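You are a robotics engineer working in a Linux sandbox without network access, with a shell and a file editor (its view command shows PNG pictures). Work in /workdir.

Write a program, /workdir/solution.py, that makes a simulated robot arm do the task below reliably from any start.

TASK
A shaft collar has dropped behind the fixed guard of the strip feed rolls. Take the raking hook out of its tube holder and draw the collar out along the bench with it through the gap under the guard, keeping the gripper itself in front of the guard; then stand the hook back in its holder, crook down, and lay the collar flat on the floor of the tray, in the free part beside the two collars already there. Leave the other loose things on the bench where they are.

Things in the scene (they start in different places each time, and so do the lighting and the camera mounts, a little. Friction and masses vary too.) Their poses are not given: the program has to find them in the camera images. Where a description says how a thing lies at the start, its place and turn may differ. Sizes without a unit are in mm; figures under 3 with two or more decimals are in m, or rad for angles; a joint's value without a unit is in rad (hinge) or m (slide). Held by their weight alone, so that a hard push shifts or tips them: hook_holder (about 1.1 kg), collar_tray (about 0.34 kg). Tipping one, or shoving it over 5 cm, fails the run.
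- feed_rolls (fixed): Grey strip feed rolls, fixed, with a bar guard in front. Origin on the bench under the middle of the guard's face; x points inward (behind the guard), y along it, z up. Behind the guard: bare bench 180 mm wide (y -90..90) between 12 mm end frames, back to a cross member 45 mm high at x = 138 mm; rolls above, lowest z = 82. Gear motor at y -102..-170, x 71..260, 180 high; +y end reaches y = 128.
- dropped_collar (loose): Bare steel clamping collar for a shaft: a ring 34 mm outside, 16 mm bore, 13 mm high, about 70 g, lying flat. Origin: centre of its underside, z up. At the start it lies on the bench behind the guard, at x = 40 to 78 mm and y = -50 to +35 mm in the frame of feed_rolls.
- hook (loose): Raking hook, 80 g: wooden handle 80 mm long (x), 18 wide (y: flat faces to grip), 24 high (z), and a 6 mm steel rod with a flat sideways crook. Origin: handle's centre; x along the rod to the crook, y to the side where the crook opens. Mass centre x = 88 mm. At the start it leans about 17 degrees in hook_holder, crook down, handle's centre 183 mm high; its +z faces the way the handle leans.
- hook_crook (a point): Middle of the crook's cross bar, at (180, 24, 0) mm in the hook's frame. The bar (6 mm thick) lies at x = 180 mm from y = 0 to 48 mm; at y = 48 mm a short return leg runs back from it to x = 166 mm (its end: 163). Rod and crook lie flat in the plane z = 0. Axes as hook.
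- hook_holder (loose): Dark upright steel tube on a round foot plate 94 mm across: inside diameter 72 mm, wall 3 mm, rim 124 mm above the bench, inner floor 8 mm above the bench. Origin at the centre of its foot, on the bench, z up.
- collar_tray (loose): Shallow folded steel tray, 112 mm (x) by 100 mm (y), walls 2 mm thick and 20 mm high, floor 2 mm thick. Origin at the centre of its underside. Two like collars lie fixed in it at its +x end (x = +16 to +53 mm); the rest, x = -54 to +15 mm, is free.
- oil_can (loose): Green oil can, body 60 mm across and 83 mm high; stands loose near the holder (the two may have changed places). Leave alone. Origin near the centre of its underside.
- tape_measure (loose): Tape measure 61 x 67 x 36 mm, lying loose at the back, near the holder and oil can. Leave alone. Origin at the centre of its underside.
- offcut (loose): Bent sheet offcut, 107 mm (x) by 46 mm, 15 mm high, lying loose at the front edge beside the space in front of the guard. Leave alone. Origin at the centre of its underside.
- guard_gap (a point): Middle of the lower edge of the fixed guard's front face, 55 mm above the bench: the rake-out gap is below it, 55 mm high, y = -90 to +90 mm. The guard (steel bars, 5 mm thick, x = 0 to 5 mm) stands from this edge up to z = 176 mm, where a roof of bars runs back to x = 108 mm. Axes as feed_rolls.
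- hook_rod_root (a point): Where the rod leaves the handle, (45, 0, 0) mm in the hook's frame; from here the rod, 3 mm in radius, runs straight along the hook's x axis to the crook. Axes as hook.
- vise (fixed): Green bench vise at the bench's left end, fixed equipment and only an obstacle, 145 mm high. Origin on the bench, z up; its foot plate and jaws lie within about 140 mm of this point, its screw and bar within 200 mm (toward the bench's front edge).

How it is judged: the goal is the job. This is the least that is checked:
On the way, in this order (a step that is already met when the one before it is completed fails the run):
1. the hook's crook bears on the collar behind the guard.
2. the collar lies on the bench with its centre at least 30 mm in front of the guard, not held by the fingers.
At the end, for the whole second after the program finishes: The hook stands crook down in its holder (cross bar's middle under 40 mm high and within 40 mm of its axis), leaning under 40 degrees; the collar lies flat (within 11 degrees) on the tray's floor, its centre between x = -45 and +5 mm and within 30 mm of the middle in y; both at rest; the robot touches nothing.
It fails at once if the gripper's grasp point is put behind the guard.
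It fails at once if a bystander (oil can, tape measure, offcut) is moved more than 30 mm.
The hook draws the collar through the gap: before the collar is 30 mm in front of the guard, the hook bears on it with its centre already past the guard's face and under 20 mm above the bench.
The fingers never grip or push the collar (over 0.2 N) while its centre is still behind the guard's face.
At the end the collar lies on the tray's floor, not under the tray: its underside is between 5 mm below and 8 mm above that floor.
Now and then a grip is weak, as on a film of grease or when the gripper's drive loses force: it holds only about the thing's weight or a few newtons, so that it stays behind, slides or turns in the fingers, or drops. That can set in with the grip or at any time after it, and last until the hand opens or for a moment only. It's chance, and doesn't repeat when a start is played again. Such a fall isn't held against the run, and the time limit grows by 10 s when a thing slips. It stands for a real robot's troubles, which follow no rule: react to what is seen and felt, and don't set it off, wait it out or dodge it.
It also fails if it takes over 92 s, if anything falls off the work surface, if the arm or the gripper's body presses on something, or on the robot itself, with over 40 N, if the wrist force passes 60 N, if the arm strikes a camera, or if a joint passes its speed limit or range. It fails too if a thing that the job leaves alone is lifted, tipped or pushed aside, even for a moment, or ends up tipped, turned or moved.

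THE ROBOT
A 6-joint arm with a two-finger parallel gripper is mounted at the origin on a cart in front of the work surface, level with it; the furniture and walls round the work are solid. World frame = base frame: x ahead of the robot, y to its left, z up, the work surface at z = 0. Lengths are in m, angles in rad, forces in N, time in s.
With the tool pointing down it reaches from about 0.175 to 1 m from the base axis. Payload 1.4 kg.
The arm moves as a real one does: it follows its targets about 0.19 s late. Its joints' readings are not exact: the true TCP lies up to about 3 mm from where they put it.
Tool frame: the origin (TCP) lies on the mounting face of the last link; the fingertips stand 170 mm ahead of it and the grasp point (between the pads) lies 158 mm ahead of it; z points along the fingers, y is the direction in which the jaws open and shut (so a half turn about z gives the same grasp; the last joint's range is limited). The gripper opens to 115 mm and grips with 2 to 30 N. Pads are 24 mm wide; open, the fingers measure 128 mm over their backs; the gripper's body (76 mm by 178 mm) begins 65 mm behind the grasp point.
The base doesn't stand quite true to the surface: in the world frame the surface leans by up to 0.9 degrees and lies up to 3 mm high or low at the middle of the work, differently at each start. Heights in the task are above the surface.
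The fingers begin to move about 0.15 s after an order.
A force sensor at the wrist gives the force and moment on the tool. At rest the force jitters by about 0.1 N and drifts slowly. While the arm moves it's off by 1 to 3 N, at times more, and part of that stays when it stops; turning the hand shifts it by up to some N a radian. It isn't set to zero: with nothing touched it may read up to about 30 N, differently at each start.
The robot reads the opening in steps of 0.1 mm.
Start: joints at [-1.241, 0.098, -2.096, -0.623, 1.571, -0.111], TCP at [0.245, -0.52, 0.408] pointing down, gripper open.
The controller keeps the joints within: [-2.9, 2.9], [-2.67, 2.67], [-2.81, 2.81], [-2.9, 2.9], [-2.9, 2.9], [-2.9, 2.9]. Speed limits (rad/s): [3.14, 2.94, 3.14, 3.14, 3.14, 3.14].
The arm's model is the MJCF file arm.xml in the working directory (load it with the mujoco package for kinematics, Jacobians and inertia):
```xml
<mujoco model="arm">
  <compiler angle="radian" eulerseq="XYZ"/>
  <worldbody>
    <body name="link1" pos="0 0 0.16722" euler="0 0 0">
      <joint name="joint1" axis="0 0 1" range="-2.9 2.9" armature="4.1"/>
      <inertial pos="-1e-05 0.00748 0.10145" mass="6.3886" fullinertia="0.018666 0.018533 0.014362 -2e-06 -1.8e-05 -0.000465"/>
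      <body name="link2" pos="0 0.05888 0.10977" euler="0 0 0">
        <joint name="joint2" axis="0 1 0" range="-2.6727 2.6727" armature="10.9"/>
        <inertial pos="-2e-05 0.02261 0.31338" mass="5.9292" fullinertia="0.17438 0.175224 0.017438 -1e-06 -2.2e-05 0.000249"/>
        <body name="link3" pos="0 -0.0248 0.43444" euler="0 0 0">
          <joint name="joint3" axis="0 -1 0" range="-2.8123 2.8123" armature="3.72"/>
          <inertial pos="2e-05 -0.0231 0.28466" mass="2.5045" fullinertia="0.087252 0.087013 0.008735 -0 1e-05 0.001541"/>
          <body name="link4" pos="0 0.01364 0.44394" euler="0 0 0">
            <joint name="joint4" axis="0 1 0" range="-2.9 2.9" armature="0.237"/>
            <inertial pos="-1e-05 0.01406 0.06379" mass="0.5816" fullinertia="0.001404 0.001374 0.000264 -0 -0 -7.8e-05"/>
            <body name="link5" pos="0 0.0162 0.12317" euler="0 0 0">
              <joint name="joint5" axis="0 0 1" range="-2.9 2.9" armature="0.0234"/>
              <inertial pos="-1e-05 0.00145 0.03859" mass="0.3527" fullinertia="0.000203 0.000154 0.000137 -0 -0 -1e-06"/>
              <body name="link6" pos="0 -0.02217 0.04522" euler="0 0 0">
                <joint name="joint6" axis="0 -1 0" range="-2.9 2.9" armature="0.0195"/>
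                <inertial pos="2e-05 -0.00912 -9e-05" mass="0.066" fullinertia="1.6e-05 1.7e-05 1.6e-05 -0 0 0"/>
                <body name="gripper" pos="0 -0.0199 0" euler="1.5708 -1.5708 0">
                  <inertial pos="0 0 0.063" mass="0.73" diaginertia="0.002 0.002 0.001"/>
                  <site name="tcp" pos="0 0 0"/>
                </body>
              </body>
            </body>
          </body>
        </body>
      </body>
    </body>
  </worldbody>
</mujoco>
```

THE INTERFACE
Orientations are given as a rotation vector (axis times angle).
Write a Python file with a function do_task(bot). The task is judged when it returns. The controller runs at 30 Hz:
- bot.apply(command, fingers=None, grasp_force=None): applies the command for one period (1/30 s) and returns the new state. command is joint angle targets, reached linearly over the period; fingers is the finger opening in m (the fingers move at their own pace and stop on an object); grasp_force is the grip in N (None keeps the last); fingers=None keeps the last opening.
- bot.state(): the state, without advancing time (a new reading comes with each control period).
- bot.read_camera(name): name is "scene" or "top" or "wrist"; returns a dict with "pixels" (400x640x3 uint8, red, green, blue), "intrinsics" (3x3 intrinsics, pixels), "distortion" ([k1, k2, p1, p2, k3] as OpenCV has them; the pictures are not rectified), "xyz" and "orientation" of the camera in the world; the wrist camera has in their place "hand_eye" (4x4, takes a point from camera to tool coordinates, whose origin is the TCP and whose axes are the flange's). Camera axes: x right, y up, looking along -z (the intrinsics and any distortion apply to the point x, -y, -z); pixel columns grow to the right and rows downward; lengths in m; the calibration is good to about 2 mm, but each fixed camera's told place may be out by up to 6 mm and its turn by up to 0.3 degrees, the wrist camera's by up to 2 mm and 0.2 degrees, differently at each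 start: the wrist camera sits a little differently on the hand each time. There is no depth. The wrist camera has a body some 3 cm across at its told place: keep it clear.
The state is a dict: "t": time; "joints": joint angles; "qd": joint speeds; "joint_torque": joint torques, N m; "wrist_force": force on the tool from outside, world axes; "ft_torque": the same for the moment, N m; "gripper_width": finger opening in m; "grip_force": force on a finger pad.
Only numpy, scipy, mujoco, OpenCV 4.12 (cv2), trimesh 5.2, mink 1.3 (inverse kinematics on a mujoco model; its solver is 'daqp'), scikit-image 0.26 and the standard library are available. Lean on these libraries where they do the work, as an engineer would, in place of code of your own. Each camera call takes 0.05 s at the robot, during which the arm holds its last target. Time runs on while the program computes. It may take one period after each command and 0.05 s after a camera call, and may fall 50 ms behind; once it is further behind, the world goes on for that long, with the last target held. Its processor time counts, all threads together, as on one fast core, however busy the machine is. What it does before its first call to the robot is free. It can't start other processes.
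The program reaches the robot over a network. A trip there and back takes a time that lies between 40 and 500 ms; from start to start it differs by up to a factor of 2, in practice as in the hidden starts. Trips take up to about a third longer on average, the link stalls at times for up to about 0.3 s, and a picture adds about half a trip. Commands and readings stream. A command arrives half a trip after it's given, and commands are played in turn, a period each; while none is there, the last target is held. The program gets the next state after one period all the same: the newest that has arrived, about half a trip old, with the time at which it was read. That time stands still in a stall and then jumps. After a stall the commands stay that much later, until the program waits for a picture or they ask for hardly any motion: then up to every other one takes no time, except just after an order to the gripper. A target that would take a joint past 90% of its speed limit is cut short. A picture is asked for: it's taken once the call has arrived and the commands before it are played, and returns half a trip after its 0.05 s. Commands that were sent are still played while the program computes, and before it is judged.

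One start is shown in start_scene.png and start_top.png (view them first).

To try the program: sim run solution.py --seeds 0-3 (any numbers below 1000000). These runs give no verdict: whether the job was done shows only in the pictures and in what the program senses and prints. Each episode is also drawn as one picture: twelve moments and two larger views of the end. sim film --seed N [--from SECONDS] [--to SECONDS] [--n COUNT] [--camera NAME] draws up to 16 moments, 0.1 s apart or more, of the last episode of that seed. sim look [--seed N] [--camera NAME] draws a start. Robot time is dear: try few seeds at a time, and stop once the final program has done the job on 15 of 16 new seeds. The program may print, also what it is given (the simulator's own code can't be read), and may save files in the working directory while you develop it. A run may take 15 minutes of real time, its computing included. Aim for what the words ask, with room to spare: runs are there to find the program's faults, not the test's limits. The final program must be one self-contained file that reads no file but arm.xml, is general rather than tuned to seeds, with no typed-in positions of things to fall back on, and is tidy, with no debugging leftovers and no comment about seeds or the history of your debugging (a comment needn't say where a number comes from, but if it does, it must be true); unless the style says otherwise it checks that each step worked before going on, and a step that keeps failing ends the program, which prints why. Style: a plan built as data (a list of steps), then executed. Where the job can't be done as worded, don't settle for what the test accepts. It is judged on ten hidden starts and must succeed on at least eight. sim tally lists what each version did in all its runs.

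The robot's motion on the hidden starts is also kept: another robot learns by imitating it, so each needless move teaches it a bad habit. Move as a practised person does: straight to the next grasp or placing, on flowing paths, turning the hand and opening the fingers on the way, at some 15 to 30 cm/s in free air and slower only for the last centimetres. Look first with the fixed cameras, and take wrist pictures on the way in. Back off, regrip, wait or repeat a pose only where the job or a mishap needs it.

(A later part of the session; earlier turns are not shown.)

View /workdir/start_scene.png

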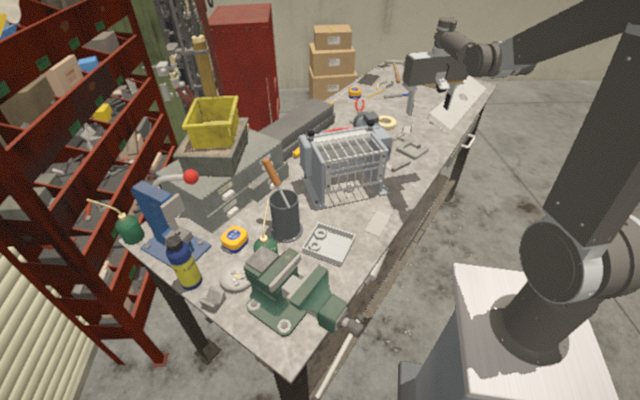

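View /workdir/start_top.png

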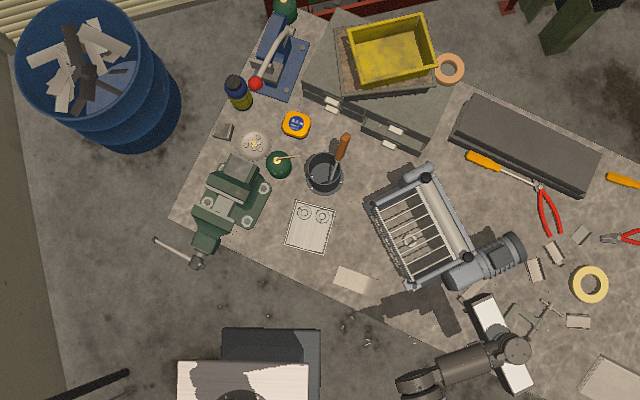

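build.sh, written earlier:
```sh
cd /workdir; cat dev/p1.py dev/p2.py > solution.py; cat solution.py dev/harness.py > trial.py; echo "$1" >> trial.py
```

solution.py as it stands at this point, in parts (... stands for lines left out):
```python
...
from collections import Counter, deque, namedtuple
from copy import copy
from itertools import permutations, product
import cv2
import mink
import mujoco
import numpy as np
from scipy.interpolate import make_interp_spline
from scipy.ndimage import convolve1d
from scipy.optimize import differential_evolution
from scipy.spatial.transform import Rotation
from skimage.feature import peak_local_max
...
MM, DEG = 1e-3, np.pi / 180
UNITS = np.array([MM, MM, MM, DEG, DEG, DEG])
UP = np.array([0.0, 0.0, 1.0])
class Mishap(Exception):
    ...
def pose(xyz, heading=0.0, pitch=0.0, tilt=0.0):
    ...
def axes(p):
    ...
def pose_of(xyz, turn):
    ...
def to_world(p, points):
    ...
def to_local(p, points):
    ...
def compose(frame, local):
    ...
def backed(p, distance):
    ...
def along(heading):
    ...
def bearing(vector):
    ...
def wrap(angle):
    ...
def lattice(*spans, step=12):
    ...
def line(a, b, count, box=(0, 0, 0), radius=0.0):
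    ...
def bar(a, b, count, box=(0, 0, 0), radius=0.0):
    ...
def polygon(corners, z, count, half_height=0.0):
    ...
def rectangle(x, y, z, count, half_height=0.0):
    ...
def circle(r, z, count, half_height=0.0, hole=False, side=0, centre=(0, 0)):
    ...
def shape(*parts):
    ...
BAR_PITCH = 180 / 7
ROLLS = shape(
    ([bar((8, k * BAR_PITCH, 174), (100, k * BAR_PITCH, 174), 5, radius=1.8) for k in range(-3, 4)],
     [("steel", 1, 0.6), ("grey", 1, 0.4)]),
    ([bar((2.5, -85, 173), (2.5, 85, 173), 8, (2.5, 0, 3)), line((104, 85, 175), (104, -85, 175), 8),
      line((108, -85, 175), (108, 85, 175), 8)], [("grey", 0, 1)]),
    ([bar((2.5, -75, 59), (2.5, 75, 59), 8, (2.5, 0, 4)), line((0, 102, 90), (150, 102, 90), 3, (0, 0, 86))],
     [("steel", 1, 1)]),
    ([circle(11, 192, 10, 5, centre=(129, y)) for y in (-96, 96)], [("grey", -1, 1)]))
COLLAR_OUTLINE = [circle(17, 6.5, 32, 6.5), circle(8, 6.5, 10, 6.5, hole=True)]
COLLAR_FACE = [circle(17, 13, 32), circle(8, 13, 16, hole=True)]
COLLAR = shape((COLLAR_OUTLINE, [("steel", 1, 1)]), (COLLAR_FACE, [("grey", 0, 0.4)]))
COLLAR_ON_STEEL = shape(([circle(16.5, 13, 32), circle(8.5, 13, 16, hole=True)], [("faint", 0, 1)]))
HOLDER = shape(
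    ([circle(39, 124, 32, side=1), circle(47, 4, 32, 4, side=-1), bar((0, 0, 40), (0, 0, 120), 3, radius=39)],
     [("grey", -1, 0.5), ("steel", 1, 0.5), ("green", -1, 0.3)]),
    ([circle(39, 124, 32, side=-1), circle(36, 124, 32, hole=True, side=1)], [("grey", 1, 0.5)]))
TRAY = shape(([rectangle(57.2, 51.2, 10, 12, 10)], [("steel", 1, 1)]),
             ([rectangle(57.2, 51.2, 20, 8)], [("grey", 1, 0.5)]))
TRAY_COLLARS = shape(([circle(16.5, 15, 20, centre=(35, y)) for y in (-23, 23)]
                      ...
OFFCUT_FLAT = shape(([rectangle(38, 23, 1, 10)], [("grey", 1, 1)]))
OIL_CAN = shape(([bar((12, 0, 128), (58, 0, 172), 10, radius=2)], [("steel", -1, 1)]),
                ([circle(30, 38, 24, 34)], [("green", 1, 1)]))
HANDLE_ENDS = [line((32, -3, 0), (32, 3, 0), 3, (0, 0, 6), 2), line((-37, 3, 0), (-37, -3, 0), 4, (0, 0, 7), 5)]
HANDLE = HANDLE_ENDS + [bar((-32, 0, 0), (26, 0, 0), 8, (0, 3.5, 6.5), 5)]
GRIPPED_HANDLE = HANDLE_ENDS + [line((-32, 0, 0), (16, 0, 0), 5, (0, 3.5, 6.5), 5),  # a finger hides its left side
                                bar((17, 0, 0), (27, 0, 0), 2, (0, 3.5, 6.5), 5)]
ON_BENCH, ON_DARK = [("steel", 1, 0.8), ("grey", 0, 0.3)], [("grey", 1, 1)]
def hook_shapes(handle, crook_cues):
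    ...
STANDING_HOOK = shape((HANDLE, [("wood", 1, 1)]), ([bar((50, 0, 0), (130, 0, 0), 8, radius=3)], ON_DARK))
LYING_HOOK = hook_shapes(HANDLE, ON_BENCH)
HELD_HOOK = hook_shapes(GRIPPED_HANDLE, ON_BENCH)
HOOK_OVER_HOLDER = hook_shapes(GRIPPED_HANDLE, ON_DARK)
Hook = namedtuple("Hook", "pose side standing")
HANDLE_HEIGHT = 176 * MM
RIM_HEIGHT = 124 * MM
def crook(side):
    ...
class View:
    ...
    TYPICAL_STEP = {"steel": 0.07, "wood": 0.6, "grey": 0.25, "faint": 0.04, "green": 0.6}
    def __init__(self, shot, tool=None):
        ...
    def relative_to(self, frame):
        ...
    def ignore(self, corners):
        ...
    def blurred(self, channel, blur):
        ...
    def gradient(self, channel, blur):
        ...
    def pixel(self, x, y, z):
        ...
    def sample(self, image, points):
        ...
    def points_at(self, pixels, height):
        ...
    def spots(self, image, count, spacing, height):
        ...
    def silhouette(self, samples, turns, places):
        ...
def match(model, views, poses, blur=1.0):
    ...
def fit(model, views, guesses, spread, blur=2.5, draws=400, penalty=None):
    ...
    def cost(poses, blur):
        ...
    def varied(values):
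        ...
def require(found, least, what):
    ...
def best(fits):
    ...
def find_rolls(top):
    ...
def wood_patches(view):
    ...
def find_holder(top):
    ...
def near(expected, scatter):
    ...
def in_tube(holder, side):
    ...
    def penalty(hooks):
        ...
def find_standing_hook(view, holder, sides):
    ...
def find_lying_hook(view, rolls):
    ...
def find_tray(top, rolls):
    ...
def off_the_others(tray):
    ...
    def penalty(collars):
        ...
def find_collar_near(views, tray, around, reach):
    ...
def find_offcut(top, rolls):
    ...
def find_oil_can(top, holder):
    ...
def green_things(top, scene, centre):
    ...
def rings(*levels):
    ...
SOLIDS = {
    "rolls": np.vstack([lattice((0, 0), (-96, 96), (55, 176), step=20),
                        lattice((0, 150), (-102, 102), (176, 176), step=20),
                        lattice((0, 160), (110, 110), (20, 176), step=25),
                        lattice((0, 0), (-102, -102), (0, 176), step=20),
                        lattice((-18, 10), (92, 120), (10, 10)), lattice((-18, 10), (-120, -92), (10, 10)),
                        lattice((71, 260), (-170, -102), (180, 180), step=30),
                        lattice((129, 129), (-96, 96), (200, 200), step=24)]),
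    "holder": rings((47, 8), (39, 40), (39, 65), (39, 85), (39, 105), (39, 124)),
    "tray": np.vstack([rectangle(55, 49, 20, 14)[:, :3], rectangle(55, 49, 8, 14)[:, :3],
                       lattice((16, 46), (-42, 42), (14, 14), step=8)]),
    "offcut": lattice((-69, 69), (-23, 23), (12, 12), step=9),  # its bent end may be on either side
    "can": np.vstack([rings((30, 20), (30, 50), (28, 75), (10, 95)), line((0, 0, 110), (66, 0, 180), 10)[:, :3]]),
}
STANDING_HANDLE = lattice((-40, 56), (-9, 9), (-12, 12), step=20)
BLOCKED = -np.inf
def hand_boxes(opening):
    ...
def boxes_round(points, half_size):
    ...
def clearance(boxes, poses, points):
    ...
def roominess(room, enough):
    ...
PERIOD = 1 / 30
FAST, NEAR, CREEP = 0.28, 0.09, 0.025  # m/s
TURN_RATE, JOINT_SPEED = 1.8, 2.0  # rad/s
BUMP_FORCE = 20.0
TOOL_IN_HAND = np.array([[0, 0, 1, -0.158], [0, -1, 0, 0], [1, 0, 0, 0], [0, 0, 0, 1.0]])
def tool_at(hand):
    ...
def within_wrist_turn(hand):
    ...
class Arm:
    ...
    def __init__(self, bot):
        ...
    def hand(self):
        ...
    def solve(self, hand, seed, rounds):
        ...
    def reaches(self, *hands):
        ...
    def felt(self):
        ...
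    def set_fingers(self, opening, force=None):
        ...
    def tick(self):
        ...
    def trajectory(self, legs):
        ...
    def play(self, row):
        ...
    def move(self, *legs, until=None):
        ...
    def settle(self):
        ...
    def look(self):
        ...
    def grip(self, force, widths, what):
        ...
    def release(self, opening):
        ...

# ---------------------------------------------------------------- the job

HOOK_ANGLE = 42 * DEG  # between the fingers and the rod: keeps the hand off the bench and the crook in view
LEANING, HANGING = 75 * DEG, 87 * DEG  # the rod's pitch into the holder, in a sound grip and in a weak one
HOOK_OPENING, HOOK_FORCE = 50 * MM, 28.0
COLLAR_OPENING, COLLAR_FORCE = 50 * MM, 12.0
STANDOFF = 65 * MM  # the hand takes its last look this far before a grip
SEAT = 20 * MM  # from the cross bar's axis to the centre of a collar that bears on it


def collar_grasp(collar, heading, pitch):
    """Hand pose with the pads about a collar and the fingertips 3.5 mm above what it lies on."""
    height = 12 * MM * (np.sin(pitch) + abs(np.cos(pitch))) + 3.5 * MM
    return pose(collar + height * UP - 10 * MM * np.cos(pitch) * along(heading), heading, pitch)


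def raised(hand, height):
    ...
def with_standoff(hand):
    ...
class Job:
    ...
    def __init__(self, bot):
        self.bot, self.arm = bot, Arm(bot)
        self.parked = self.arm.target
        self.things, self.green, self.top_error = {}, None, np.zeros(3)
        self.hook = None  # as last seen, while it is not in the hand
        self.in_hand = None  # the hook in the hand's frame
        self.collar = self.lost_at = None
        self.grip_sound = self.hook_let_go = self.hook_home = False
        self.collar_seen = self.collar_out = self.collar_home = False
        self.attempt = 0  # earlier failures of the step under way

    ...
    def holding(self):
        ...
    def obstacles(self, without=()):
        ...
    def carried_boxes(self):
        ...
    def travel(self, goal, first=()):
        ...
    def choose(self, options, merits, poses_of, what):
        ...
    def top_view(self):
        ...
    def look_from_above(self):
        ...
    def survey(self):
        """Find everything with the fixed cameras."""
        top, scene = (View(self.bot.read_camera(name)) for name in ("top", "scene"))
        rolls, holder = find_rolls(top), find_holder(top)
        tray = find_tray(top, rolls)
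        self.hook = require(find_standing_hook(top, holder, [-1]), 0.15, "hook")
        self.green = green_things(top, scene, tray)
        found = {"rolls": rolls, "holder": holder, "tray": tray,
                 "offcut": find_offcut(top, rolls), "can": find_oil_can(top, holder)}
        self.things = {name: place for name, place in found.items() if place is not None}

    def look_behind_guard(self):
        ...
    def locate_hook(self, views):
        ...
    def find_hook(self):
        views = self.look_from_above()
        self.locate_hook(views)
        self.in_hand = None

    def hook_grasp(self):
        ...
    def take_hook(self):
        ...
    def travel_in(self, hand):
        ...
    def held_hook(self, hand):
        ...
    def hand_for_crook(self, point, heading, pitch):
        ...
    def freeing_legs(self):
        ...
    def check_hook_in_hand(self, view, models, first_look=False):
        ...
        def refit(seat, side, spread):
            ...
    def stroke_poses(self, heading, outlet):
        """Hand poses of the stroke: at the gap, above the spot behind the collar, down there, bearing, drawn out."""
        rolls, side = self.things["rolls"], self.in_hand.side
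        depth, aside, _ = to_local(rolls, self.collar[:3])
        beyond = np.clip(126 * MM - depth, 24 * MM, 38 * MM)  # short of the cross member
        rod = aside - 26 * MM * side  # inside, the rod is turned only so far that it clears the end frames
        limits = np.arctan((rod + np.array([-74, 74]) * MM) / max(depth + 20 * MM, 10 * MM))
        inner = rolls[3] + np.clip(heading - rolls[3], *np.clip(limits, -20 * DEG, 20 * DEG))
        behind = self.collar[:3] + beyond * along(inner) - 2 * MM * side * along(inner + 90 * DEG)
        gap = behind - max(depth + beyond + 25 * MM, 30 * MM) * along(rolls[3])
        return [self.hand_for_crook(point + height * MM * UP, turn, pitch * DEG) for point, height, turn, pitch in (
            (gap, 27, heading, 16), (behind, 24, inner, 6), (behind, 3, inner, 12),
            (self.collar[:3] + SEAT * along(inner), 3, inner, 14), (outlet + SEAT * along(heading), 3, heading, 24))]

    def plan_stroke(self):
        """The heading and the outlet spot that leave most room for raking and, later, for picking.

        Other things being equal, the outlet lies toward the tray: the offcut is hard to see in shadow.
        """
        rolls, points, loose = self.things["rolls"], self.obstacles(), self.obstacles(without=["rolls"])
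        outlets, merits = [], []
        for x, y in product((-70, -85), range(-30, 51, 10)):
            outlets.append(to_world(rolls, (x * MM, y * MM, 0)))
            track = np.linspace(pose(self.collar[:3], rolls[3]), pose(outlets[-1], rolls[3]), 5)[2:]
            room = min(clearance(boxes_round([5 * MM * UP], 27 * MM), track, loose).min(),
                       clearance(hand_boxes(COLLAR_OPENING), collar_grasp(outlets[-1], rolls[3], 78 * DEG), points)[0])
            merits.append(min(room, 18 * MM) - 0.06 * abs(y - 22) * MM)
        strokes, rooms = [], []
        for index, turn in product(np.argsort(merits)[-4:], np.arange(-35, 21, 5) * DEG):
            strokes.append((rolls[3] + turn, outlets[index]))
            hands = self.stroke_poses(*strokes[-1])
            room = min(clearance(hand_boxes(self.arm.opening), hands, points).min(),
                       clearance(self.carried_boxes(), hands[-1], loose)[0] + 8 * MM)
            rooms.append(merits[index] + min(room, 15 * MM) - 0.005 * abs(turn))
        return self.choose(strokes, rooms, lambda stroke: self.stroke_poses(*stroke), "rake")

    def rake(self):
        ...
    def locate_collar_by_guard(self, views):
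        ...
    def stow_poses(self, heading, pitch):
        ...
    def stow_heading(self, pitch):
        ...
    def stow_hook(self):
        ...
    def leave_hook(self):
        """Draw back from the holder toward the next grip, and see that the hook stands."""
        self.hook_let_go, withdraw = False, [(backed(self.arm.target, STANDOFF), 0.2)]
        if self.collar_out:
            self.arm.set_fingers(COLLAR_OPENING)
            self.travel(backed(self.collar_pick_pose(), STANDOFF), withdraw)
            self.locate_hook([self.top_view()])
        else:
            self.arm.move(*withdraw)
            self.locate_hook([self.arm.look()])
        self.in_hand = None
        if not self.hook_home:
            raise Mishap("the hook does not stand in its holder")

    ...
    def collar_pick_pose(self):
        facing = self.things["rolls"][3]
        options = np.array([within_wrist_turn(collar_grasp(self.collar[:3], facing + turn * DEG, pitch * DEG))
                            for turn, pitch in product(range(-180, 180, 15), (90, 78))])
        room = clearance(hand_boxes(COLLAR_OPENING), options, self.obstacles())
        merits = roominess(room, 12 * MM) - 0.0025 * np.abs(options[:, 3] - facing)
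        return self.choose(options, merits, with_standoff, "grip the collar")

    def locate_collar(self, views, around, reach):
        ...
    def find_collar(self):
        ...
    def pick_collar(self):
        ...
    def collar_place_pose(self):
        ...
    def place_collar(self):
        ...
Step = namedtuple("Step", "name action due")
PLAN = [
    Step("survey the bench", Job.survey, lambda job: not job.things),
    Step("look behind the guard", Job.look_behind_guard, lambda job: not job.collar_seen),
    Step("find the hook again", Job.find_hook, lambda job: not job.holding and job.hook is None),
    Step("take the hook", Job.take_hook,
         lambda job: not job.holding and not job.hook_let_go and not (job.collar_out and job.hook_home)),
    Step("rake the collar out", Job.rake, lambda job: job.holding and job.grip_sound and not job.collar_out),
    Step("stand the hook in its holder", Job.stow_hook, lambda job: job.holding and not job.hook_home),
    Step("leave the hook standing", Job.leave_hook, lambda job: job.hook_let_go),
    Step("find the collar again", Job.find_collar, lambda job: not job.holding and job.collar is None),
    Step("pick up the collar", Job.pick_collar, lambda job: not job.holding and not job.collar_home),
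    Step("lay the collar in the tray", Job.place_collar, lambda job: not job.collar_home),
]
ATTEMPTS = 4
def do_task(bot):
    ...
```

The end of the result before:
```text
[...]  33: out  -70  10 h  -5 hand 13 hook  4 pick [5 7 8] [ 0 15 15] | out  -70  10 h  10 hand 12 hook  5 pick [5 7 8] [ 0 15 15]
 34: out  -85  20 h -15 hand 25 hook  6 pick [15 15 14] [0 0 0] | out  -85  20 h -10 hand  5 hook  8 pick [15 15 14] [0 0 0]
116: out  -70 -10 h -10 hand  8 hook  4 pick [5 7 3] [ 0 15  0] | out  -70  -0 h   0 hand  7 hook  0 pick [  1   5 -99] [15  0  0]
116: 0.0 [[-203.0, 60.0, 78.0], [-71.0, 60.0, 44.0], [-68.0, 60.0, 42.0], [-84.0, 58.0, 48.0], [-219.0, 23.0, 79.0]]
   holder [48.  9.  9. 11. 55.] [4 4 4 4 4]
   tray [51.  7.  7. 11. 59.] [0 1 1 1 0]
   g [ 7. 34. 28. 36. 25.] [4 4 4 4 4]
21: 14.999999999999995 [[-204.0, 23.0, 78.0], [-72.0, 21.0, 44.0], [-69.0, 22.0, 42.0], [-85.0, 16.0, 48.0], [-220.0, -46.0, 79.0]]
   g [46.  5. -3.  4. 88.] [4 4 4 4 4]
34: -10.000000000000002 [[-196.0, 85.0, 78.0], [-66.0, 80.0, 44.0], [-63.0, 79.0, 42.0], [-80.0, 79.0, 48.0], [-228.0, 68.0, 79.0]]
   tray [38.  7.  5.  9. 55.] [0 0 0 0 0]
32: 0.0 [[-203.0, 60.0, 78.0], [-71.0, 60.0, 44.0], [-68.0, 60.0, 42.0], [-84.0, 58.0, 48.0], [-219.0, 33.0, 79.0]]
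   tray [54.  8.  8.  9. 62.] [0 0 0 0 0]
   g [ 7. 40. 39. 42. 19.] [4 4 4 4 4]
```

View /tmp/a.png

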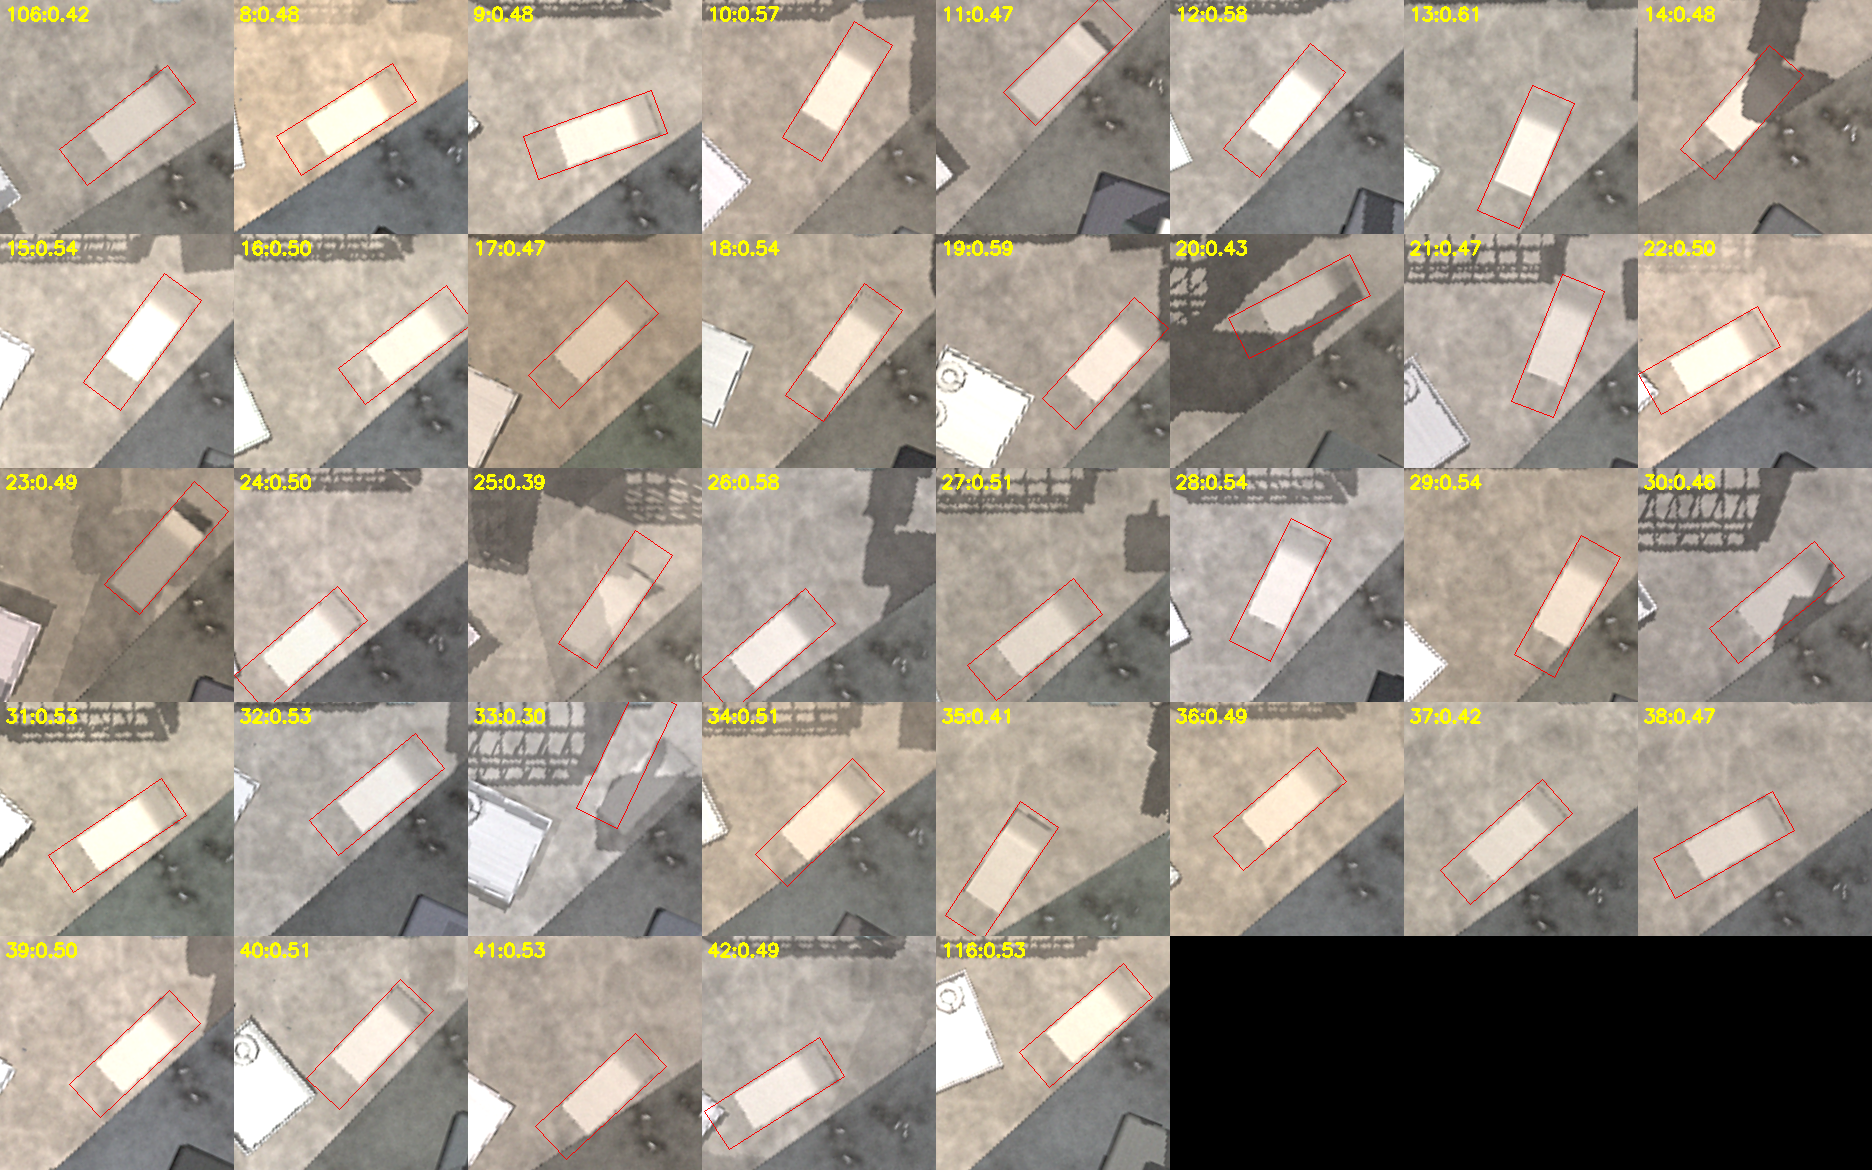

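```bash
cd /workdir && sim run trial.py --seeds 21,116 2>&1 | cut -c1-170 | grep -v -E "survey|printed|drawn|STANDING|HOLDER"; python dev/audit.py $(grep -E "^(21|116):" data/ids.txt | cut -d' ' -f2)
```

View /tmp/audit.png

```text
seed 21: ran (47.66 s, 2.54 s of it while the program computed)
  peaks (forces smoothed over 0.04 s; joint_speed as a share of its limit): {'wrist_N': 2.65, 'joint_speed': 0.62}
    ID 4043_1959
      0.0 s  look behind the guard
          fit ROLLS          [ 469.9 -371.1    3.   -69.8    0.     0. ] 0.33 99ms
          fit COLLAR         [ 522.3 -422.5    3.     0.     0.     0. ] 0.42 36ms
      2.8 s  take the hook
          choose grip the hook [ 681. -188.  183. -185.  106.   -1.] room [36. 82.] 
          choose grip the hook [ 674. -188.  185. -185.  107.   -1.] room [34. 83.] 
      7.0 s  rake the collar out
          choose rake [ 408. -179.   80.  -48.   58.   -7.] room [29. 13.  7. 16. 47.] [-70. -20.   0.]
          fit HELD_HOOK[-1]  [ 5.   1.8 -4.4 -1.4  0.7  6.1] 0.46 141ms
          in hand [  8.7   2.4   2.3   8.1 -42.   11.1] w 19.7 True
          choose rake [ 405. -177.   86.  -45.   58.  -13.] room [32. 18. 15. 24. 52.] [-70. -20.   0.]
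          touch True dz to end 2.9
          fit HELD_HOOK[-1]  [ 0.4  0.1 -0.3  0.1 -0.1 -0.2] 0.47 129ms
          in hand [  9.1   2.5   2.3   8.1 -42.2  10.9] w 19.7 True
          fit COLLAR         [ 433.7 -312.8    3.     0.     0.     0. ] 0.39 36ms
     16.7 s  stand the hook in its holder
          choose stand the hook in its holder [ 624. -112.  351.  -41.  117.   -2.] room [154. 107.  70.] 
          in hand [  9.    2.7   2.4   6.2 -42.4   9.1] w 19.7 True
     21.7 s  leave the hook standing
             failed: the arm has no room or reach to grip the collar
     21.7 s  take the hook
          choose grip the hook [ 633. -118.  194.  -54.  117.   -0.] room [38. 82.] 
          choose grip the hook [ 630. -116.  187.  -57.  115.   -1.] room [36. 78.] 
     24.4 s  stand the hook in its holder
          choose stand the hook in its holder [ 626. -109.  345.  -54.  117.    0.] room [149. 117.  71.] 
          in hand [ 11.7   2.7   0.    4.3 -46.8   4.8] w 18.2 True
     28.9 s  leave the hook standing
             failed: the arm has no room or reach to grip the collar
     28.9 s  take the hook
          choose grip the hook [ 633. -118.  194.  -54.  117.    0.] room [38. 82.] 
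          choose grip the hook [ 626. -117.  187.  -53.  114.   -1.] room [35. 78.] 
     31.6 s  stand the hook in its holder
          choose stand the hook in its holder [ 626. -108.  345.  -54.  117.    0.] room [149. 117.  71.] 
          in hand [ 12.4   2.8  -1.2   6.  -46.8   6.4] w 17.9 True
     36.1 s  leave the hook standing
             failed: the arm has no room or reach to grip the collar
     36.1 s  take the hook
          choose grip the hook [ 633. -117.  194.  -54.  117.    0.] room [38. 82.] 
          choose grip the hook [ 626. -117.  187.  -52.  114.   -1.] room [36. 78.] 
     38.8 s  stand the hook in its holder
          choose stand the hook in its holder [ 626. -108.  345.  -54.  117.    0.] room [149. 117.  72.] 
          in hand [ 13.    2.6  -1.3   4.9 -46.5   5. ] w 17.6 True
     43.2 s  leave the hook standing
             failed: the arm has no room or reach to grip the collar
    Giving up: 'leave the hook standing' failed 4 times, last because the arm has no room or reach to grip the collar.
seed 116: ran (32.9 s, 1.71 s of it while the program computed)
  peaks (forces smoothed over 0.04 s; joint_speed as a share of its limit): {'wrist_N': 11.8, 'joint_speed': 0.57}
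    ID 3812_2095
      0.0 s  look behind the guard
          fit ROLLS          [ 440.1 -319.5    0.9  -67.1    0.     0. ] 0.38 111ms
          fit COLLAR         [ 466.  -364.1    0.9    0.     0.     0. ] 0.53 44ms
      2.9 s  take the hook
          choose grip the hook [ 610. -182.  181.  139.  106.    2.] room [32. 83.] 
          choose grip the hook [ 604. -180.  184.  137.  108.    3.] room [33. 80.] 
      7.1 s  rake the collar out
          choose rake [ 404. -120.   78.  -72.   58.    0.] room [18.  5.  5.  9. 24.] [-70. -10.   0.]
          fit HELD_HOOK[-1]  [ 3.1  2.4 -1.  -1.1  0.6  2.4] 0.44 194ms
          in hand [  5.2   2.4   3.3   0.8 -41.4   2.5] w 18.2 True
          choose rake [ 401. -118.   80.  -70.   57.   -2.] room [13.  6.  5. 12. 22.] [-70. -10.   0.]
          touch True dz to end 12.7
          fit HELD_HOOK[-1]  [ 0.4  0.2  0.3  0.5 -1.4 -1.5] 0.45 140ms
          in hand [  5.3   2.6   3.8   0.2 -42.8   1.1] w 17.9 True
          fit COLLAR         [ 418.8 -265.2    0.9    0.     0.     0. ] 0.38 44ms
     16.4 s  stand the hook in its holder
          choose stand the hook in its holder [576. -84. 346. -62. 118.   0.] room [161. 120.  67.] 
          in hand [  5.3   2.5   3.8  -1.4 -42.5  -2.8] w 17.9 True
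     21.2 s  leave the hook standing
          choose grip the collar [ 418. -264.   19.  -52.   78.    0.] room [ 1. 14.] 
     23.1 s  pick up the collar
          choose grip the collar [ 418. -264.   19.  -52.   78.    0.] room [ 1. 14.] 
          fit COLLAR         [ 419.1 -265.     0.9    0.     0.     0. ] 0.57 48ms
          collar in tray frame [ 20.2 -85.9   0. ]
          choose grip the collar [ 418. -263.   19.  -52.   78.    0.] room [ 1. 15.] 
     25.0 s  lay the collar in the tray
          choose lay the collar down [ 451. -175.   21.  -31.   78.    0.] room [11. 33.] 
          fit TRAY           [ 466.3 -189.9    1.1  -45.6    0.     0. ] 0.46 72ms
          touch True dz to end 2.0
          fit COLLAR         [ 446.3 -165.5    1.1    0.     0.     0. ] 0.11 40ms
          collar in tray frame [-20.    0.7   2. ]
     29.0 s  done
2 run
4043_1959 grasp x max -20; hand/green 18@13.5 hook/rolls 10@12.9 hook/holder 3@7.5 hook/can 17@11.8 hook/green 11@11.6
3812_2095 grasp x max -17; hand/rolls 5@25.5 hand/holder 20@25.9 hand/tray 3@24.7 hook/rolls 11@13.2 hook/holder 4@7.8 hook/tray 6@15.4
```

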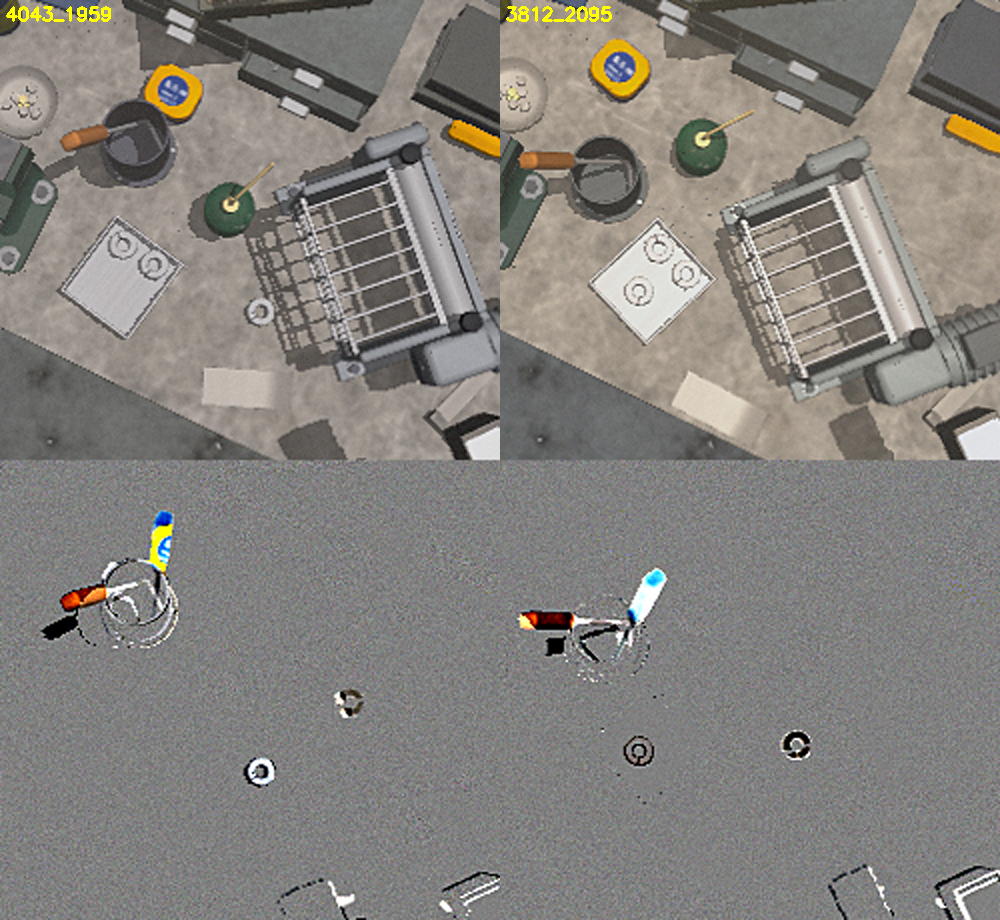

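```bash
cd /workdir && python - <<'EOF'
exec(open('dev/e.py').read())
rep(P2, '''        self.green = green_things(top, scene, tray)
        found = {"rolls": rolls, "holder": holder, "tray": tray,
                 "offcut": find_offcut(top, rolls), "can": find_oil_can(top, holder)}
        self.things = {name: place for name, place in found.items() if place is not None}
''', '''        things = {"rolls": rolls, "holder": holder, "tray": tray, "offcut": find_offcut(top, rolls)}
        self.green, can = green_things(top, scene, tray), find_oil_can(top, holder)
        if can is not None:  # its own shape is truer than its green points
            things["can"] = can
            self.green = self.green[np.linalg.norm((self.green - can[:3])[:, :2], axis=1) > 60 * MM]
        self.things = things
''')
rep(P2, "return pose(collar + height * UP - 10 * MM * np.cos(pitch) * along(heading), heading, pitch)", "return pose(collar + height * UP, heading, pitch)")
rep(P2, "product(range(-180, 180, 15), (90, 78))])", "product(range(-180, 180, 15), COLLAR_PITCHES)])")
rep(P2, "collar_grasp(self.collar[:3], facing + turn * DEG, pitch * DEG)", "collar_grasp(self.collar[:3], facing + turn * DEG, pitch)")
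rep(P2, "merits = roominess(room, 12 * MM) - 0.0025 * np.abs(options[:, 3] - facing)", "merits = roominess(room, 12 * MM) - 0.0025 * np.abs(options[:, 3] - facing) + 0.006 * options[:, 4]")
rep(P2, "STANDOFF = 65", "COLLAR_PITCHES = np.array([90, 78, 68]) * DEG  # the hand leans back to keep clear of the guard\nSTANDOFF = 65")
rep(P2, '''            room = min(clearance(boxes_round([5 * MM * UP], 27 * MM), track, loose).min(),
                       clearance(hand_boxes(COLLAR_OPENING), collar_grasp(outlets[-1], rolls[3], 78 * DEG), points)[0])
            merits.append(min(room, 18 * MM) - 0.06 * abs(y - 22) * MM)
''', '''            picks = [collar_grasp(outlets[-1], rolls[3], pitch) for pitch in COLLAR_PITCHES]
            room = min(clearance(boxes_round([5 * MM * UP], 27 * MM), track, loose).min(),
                       clearance(hand_boxes(COLLAR_OPENING), picks, points).max())
            merits.append(min(room, 18 * MM) - (0.06 * abs(y - 22) + 0.1 * x) * MM)
''')
rep(P2, '''        return [self.hand_for_crook(point + height * MM * UP, turn, pitch * DEG) for point, height, turn, pitch in (
            (gap, 27, heading, 16), (behind, 24, inner, 6), (behind, 3, inner, 12),
            (self.collar[:3] + SEAT * along(inner), 3, inner, 14), (outlet + SEAT * along(heading), 3, heading, 24))]
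''', '''        flat, steep = np.array([14, 27]) * MM / max(depth + beyond, 95 * MM) / DEG  # the rod passes under the guard
        return [self.hand_for_crook(point + height * MM * UP, turn, pitch * DEG) for point, height, turn, pitch in (
            (gap, 27, heading, 16), (behind, 24, inner, flat), (behind, 3, inner, steep),
            (self.collar[:3] + SEAT * along(inner), 3, inner, steep + 2),
            (outlet + SEAT * along(heading), 3, heading, 24))]
''')
between(P2, "        self.hook_let_go, withdraw = False", "        self.in_hand = None\n        if not self.hook_home", '''        withdraw = [(backed(self.arm.target, STANDOFF), 0.2)]
        if self.collar_out:
            self.arm.set_fingers(COLLAR_OPENING)
            self.travel(backed(self.collar_pick_pose(), STANDOFF), withdraw)
        else:
            self.arm.move(*withdraw)
        self.hook_let_go = False
        self.locate_hook([self.top_view() if self.collar_out else self.arm.look()])
''')
EOF
sh dev/build.sh ""; rm data/surv.pkl; python dev/plan.py; awk 'length>120{print FILENAME": "FNR": "length}' solution.py
```

```text
106: out  -85  20 h  -5 hand 25 hook 25 pick [14 14 14] [0 0 0] | out  -85  20 h   0 hand 30 hook 27 pick [14 14 14] [0 0 0]
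  8: out  -70  20 h -15 hand 26 hook 16 pick [21 23 17] [0 0 0] | out  -70  20 h  -5 hand 14 hook 19 pick [21 23 17] [0 0 0]
  9: out  -85  20 h   0 hand 26 hook 22 pick [14 14 14] [0 0 0] | out  -85  20 h   0 hand 27 hook 21 pick [14 14 14] [0 0 0]
 10: out  -85  20 h   0 hand 17 hook 17 pick [14 14 10] [0 0 0] | out  -85  20 h  15 hand 18 hook 20 pick [14 14 10] [0 0 0]
 11: out  -70  50 h -20 hand  5 hook 17 pick [19 18 19] [0 0 0] | out  -70  50 h   5 hand 24 hook 21 pick [19 18 19] [0 0 0]
 12: out  -70  20 h  -5 hand 15 hook 19 pick [19 19 21] [0 0 0] | out  -70  20 h  10 hand 30 hook 22 pick [19 19 21] [0 0 0]
 13: out  -85  20 h   0 hand 20 hook 19 pick [14 14 14] [0 0 0] | out  -85  20 h  10 hand 15 hook 22 pick [14 14 14] [0 0 0]
 14: out  -85  40 h -30 hand 21 hook 16 pick [14 14 14] [0 0 0] | out  -85  50 h -10 hand  9 hook 13 pick [14 14 14] [0 0 0]
 15: out  -70  20 h   0 hand 18 hook  8 pick [22 22 18] [0 0 0] | out  -70  20 h  10 hand 25 hook 10 pick [22 22 18] [0 0 0]
 16: out  -85  20 h   0 hand 27 hook 20 pick [14 14 14] [0 0 0] | out  -85  20 h  10 hand 19 hook 26 pick [14 14 14] [0 0 0]
 17: out  -85  30 h   0 hand 18 hook 14 pick [14 14 14] [0 0 0] | out  -85  30 h  10 hand 23 hook 14 pick [14 14 14] [0 0 0]
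 18: out  -70   0 h   0 hand 23 hook  9 pick [23 22 20] [0 0 0] | out  -70   0 h   0 hand 17 hook  9 pick [23 22 20] [0 0 0]
 19: out  -85  10 h   0 hand 30 hook  9 pick [14 14 14] [0 0 0] | out  -85  10 h  15 hand 19 hook 10 pick [14 14 14] [0 0 0]
 20: out  -70  40 h -15 hand 16 hook  5 pick [11 14 11] [  0  15 -15] | out  -70  40 h   5 hand 19 hook 15 pick [11 14 11] [  0  15 -15]
 21: out  -70 -30 h   0 hand 25 hook 26 pick [16 13 15] [0 0 0] | out  -70 -30 h  10 hand 17 hook 26 pick [16 13 15] [0 0 0]
 22: out  -70  50 h -15 hand 19 hook 14 pick [20 23 14] [0 0 0] | out  -70  50 h   5 hand 22 hook 16 pick [20 23 14] [0 0 0]
 23: out  -85  20 h   0 hand 18 hook 16 pick [14 14 14] [0 0 0] | out  -85  20 h   0 hand 15 hook 16 pick [14 14 14] [0 0 0]
 24: out  -85  20 h -10 hand 33 hook 27 pick [14 14 14] [0 0 0] | out  -85  20 h   0 hand 19 hook 27 pick [14 14 14] [0 0 0]
 25: out  -85  20 h   0 hand 27 hook 26 pick [14 14 14] [0 0 0] | out  -85  20 h   0 hand 30 hook 26 pick [14 14 14] [0 0 0]
 26: out  -85  20 h  -5 hand 36 hook 28 pick [14 14 14] [0 0 0] | out  -85  20 h   0 hand 34 hook 26 pick [14 14 14] [0 0 0]
 27: out  -85  20 h   0 hand 29 hook 30 pick [14 14 14] [0 0 0] | out  -85  20 h   5 hand 28 hook 29 pick [14 14 14] [0 0 0]
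 28: out  -70  20 h   0 hand 17 hook 22 pick [19 18 19] [0 0 0] | out  -85  30 h   5 hand 15 hook 19 pick [14 14 14] [0 0 0]
 29: out  -85  20 h   0 hand 30 hook 23 pick [14 14 14] [0 0 0] | out  -85  20 h   5 hand 18 hook 24 pick [14 14 14] [0 0 0]
 30: out  -85  20 h  -5 hand 31 hook 14 pick [14 14 14] [0 0 0] | out  -85  20 h   0 hand 24 hook 16 pick [14 14 14] [0 0 0]
 31: out  -70  20 h  -5 hand 25 hook  9 pick [19 21 17] [0 0 0] | out  -70  20 h   0 hand 16 hook 10 pick [19 21 17] [0 0 0]
 32: out  -70  10 h -10 hand 16 hook 15 pick [12 12 13] [ 0  0 15] | out  -70  10 h   0 hand  7 hook 12 pick [12 12 13] [ 0  0 15]
 33: out  -70  -0 h  -5 hand 19 hook  6 pick [16 17 13] [0 0 0] | out  -70  -0 h  10 hand 14 hook  4 pick [16 17 13] [0 0 0]
 34: out  -85  20 h -15 hand 29 hook  6 pick [14 14 14] [0 0 0] | out  -85  20 h -10 hand  9 hook  8 pick [14 14 14] [0 0 0]
 35: out  -85  40 h   0 hand 24 hook 25 pick [14 14 14] [0 0 0] | out  -85  40 h   0 hand 35 hook 28 pick [14 14 14] [0 0 0]
 36: out  -85  50 h  -5 hand 16 hook 18 pick [14 14 12] [0 0 0] | out  -85  50 h   5 hand 22 hook 18 pick [14 14 12] [0 0 0]
 37: out  -85  20 h  -5 hand 22 hook 24 pick [14 14 14] [0 0 0] | out  -85  20 h   0 hand 30 hook 23 pick [14 14 14] [0 0 0]
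 38: out  -85  20 h   0 hand 20 hook 18 pick [14 14 14] [0 0 0] | out  -85  20 h   5 hand 21 hook 17 pick [14 14 14] [0 0 0]
 39: out  -85  20 h  -5 hand 16 hook 14 pick [14 14 14] [0 0 0] | out  -85  20 h   0 hand 19 hook 18 pick [14 14 14] [0 0 0]
 40: out  -70  -0 h   0 hand 15 hook  9 pick [16 18 15] [0 0 0] | out  -70  -0 h   0 hand 13 hook  9 pick [16 18 15] [0 0 0]
 41: out  -85  20 h  -5 hand 33 hook 16 pick [14 14 14] [0 0 0] | out  -85  20 h   5 hand 23 hook 18 pick [14 14 14] [0 0 0]
 42: out  -85  20 h  -5 hand 24 hook 22 pick [14 14 14] [0 0 0] | out  -85  20 h   0 hand 26 hook 21 pick [14 14 14] [0 0 0]
116: out  -70 -10 h -10 hand 13 hook  4 pick [10 12  5] [15  0 15] | out  -70  -0 h   0 hand  7 hook  0 pick [4 6 1] [-30  15 -30]
```

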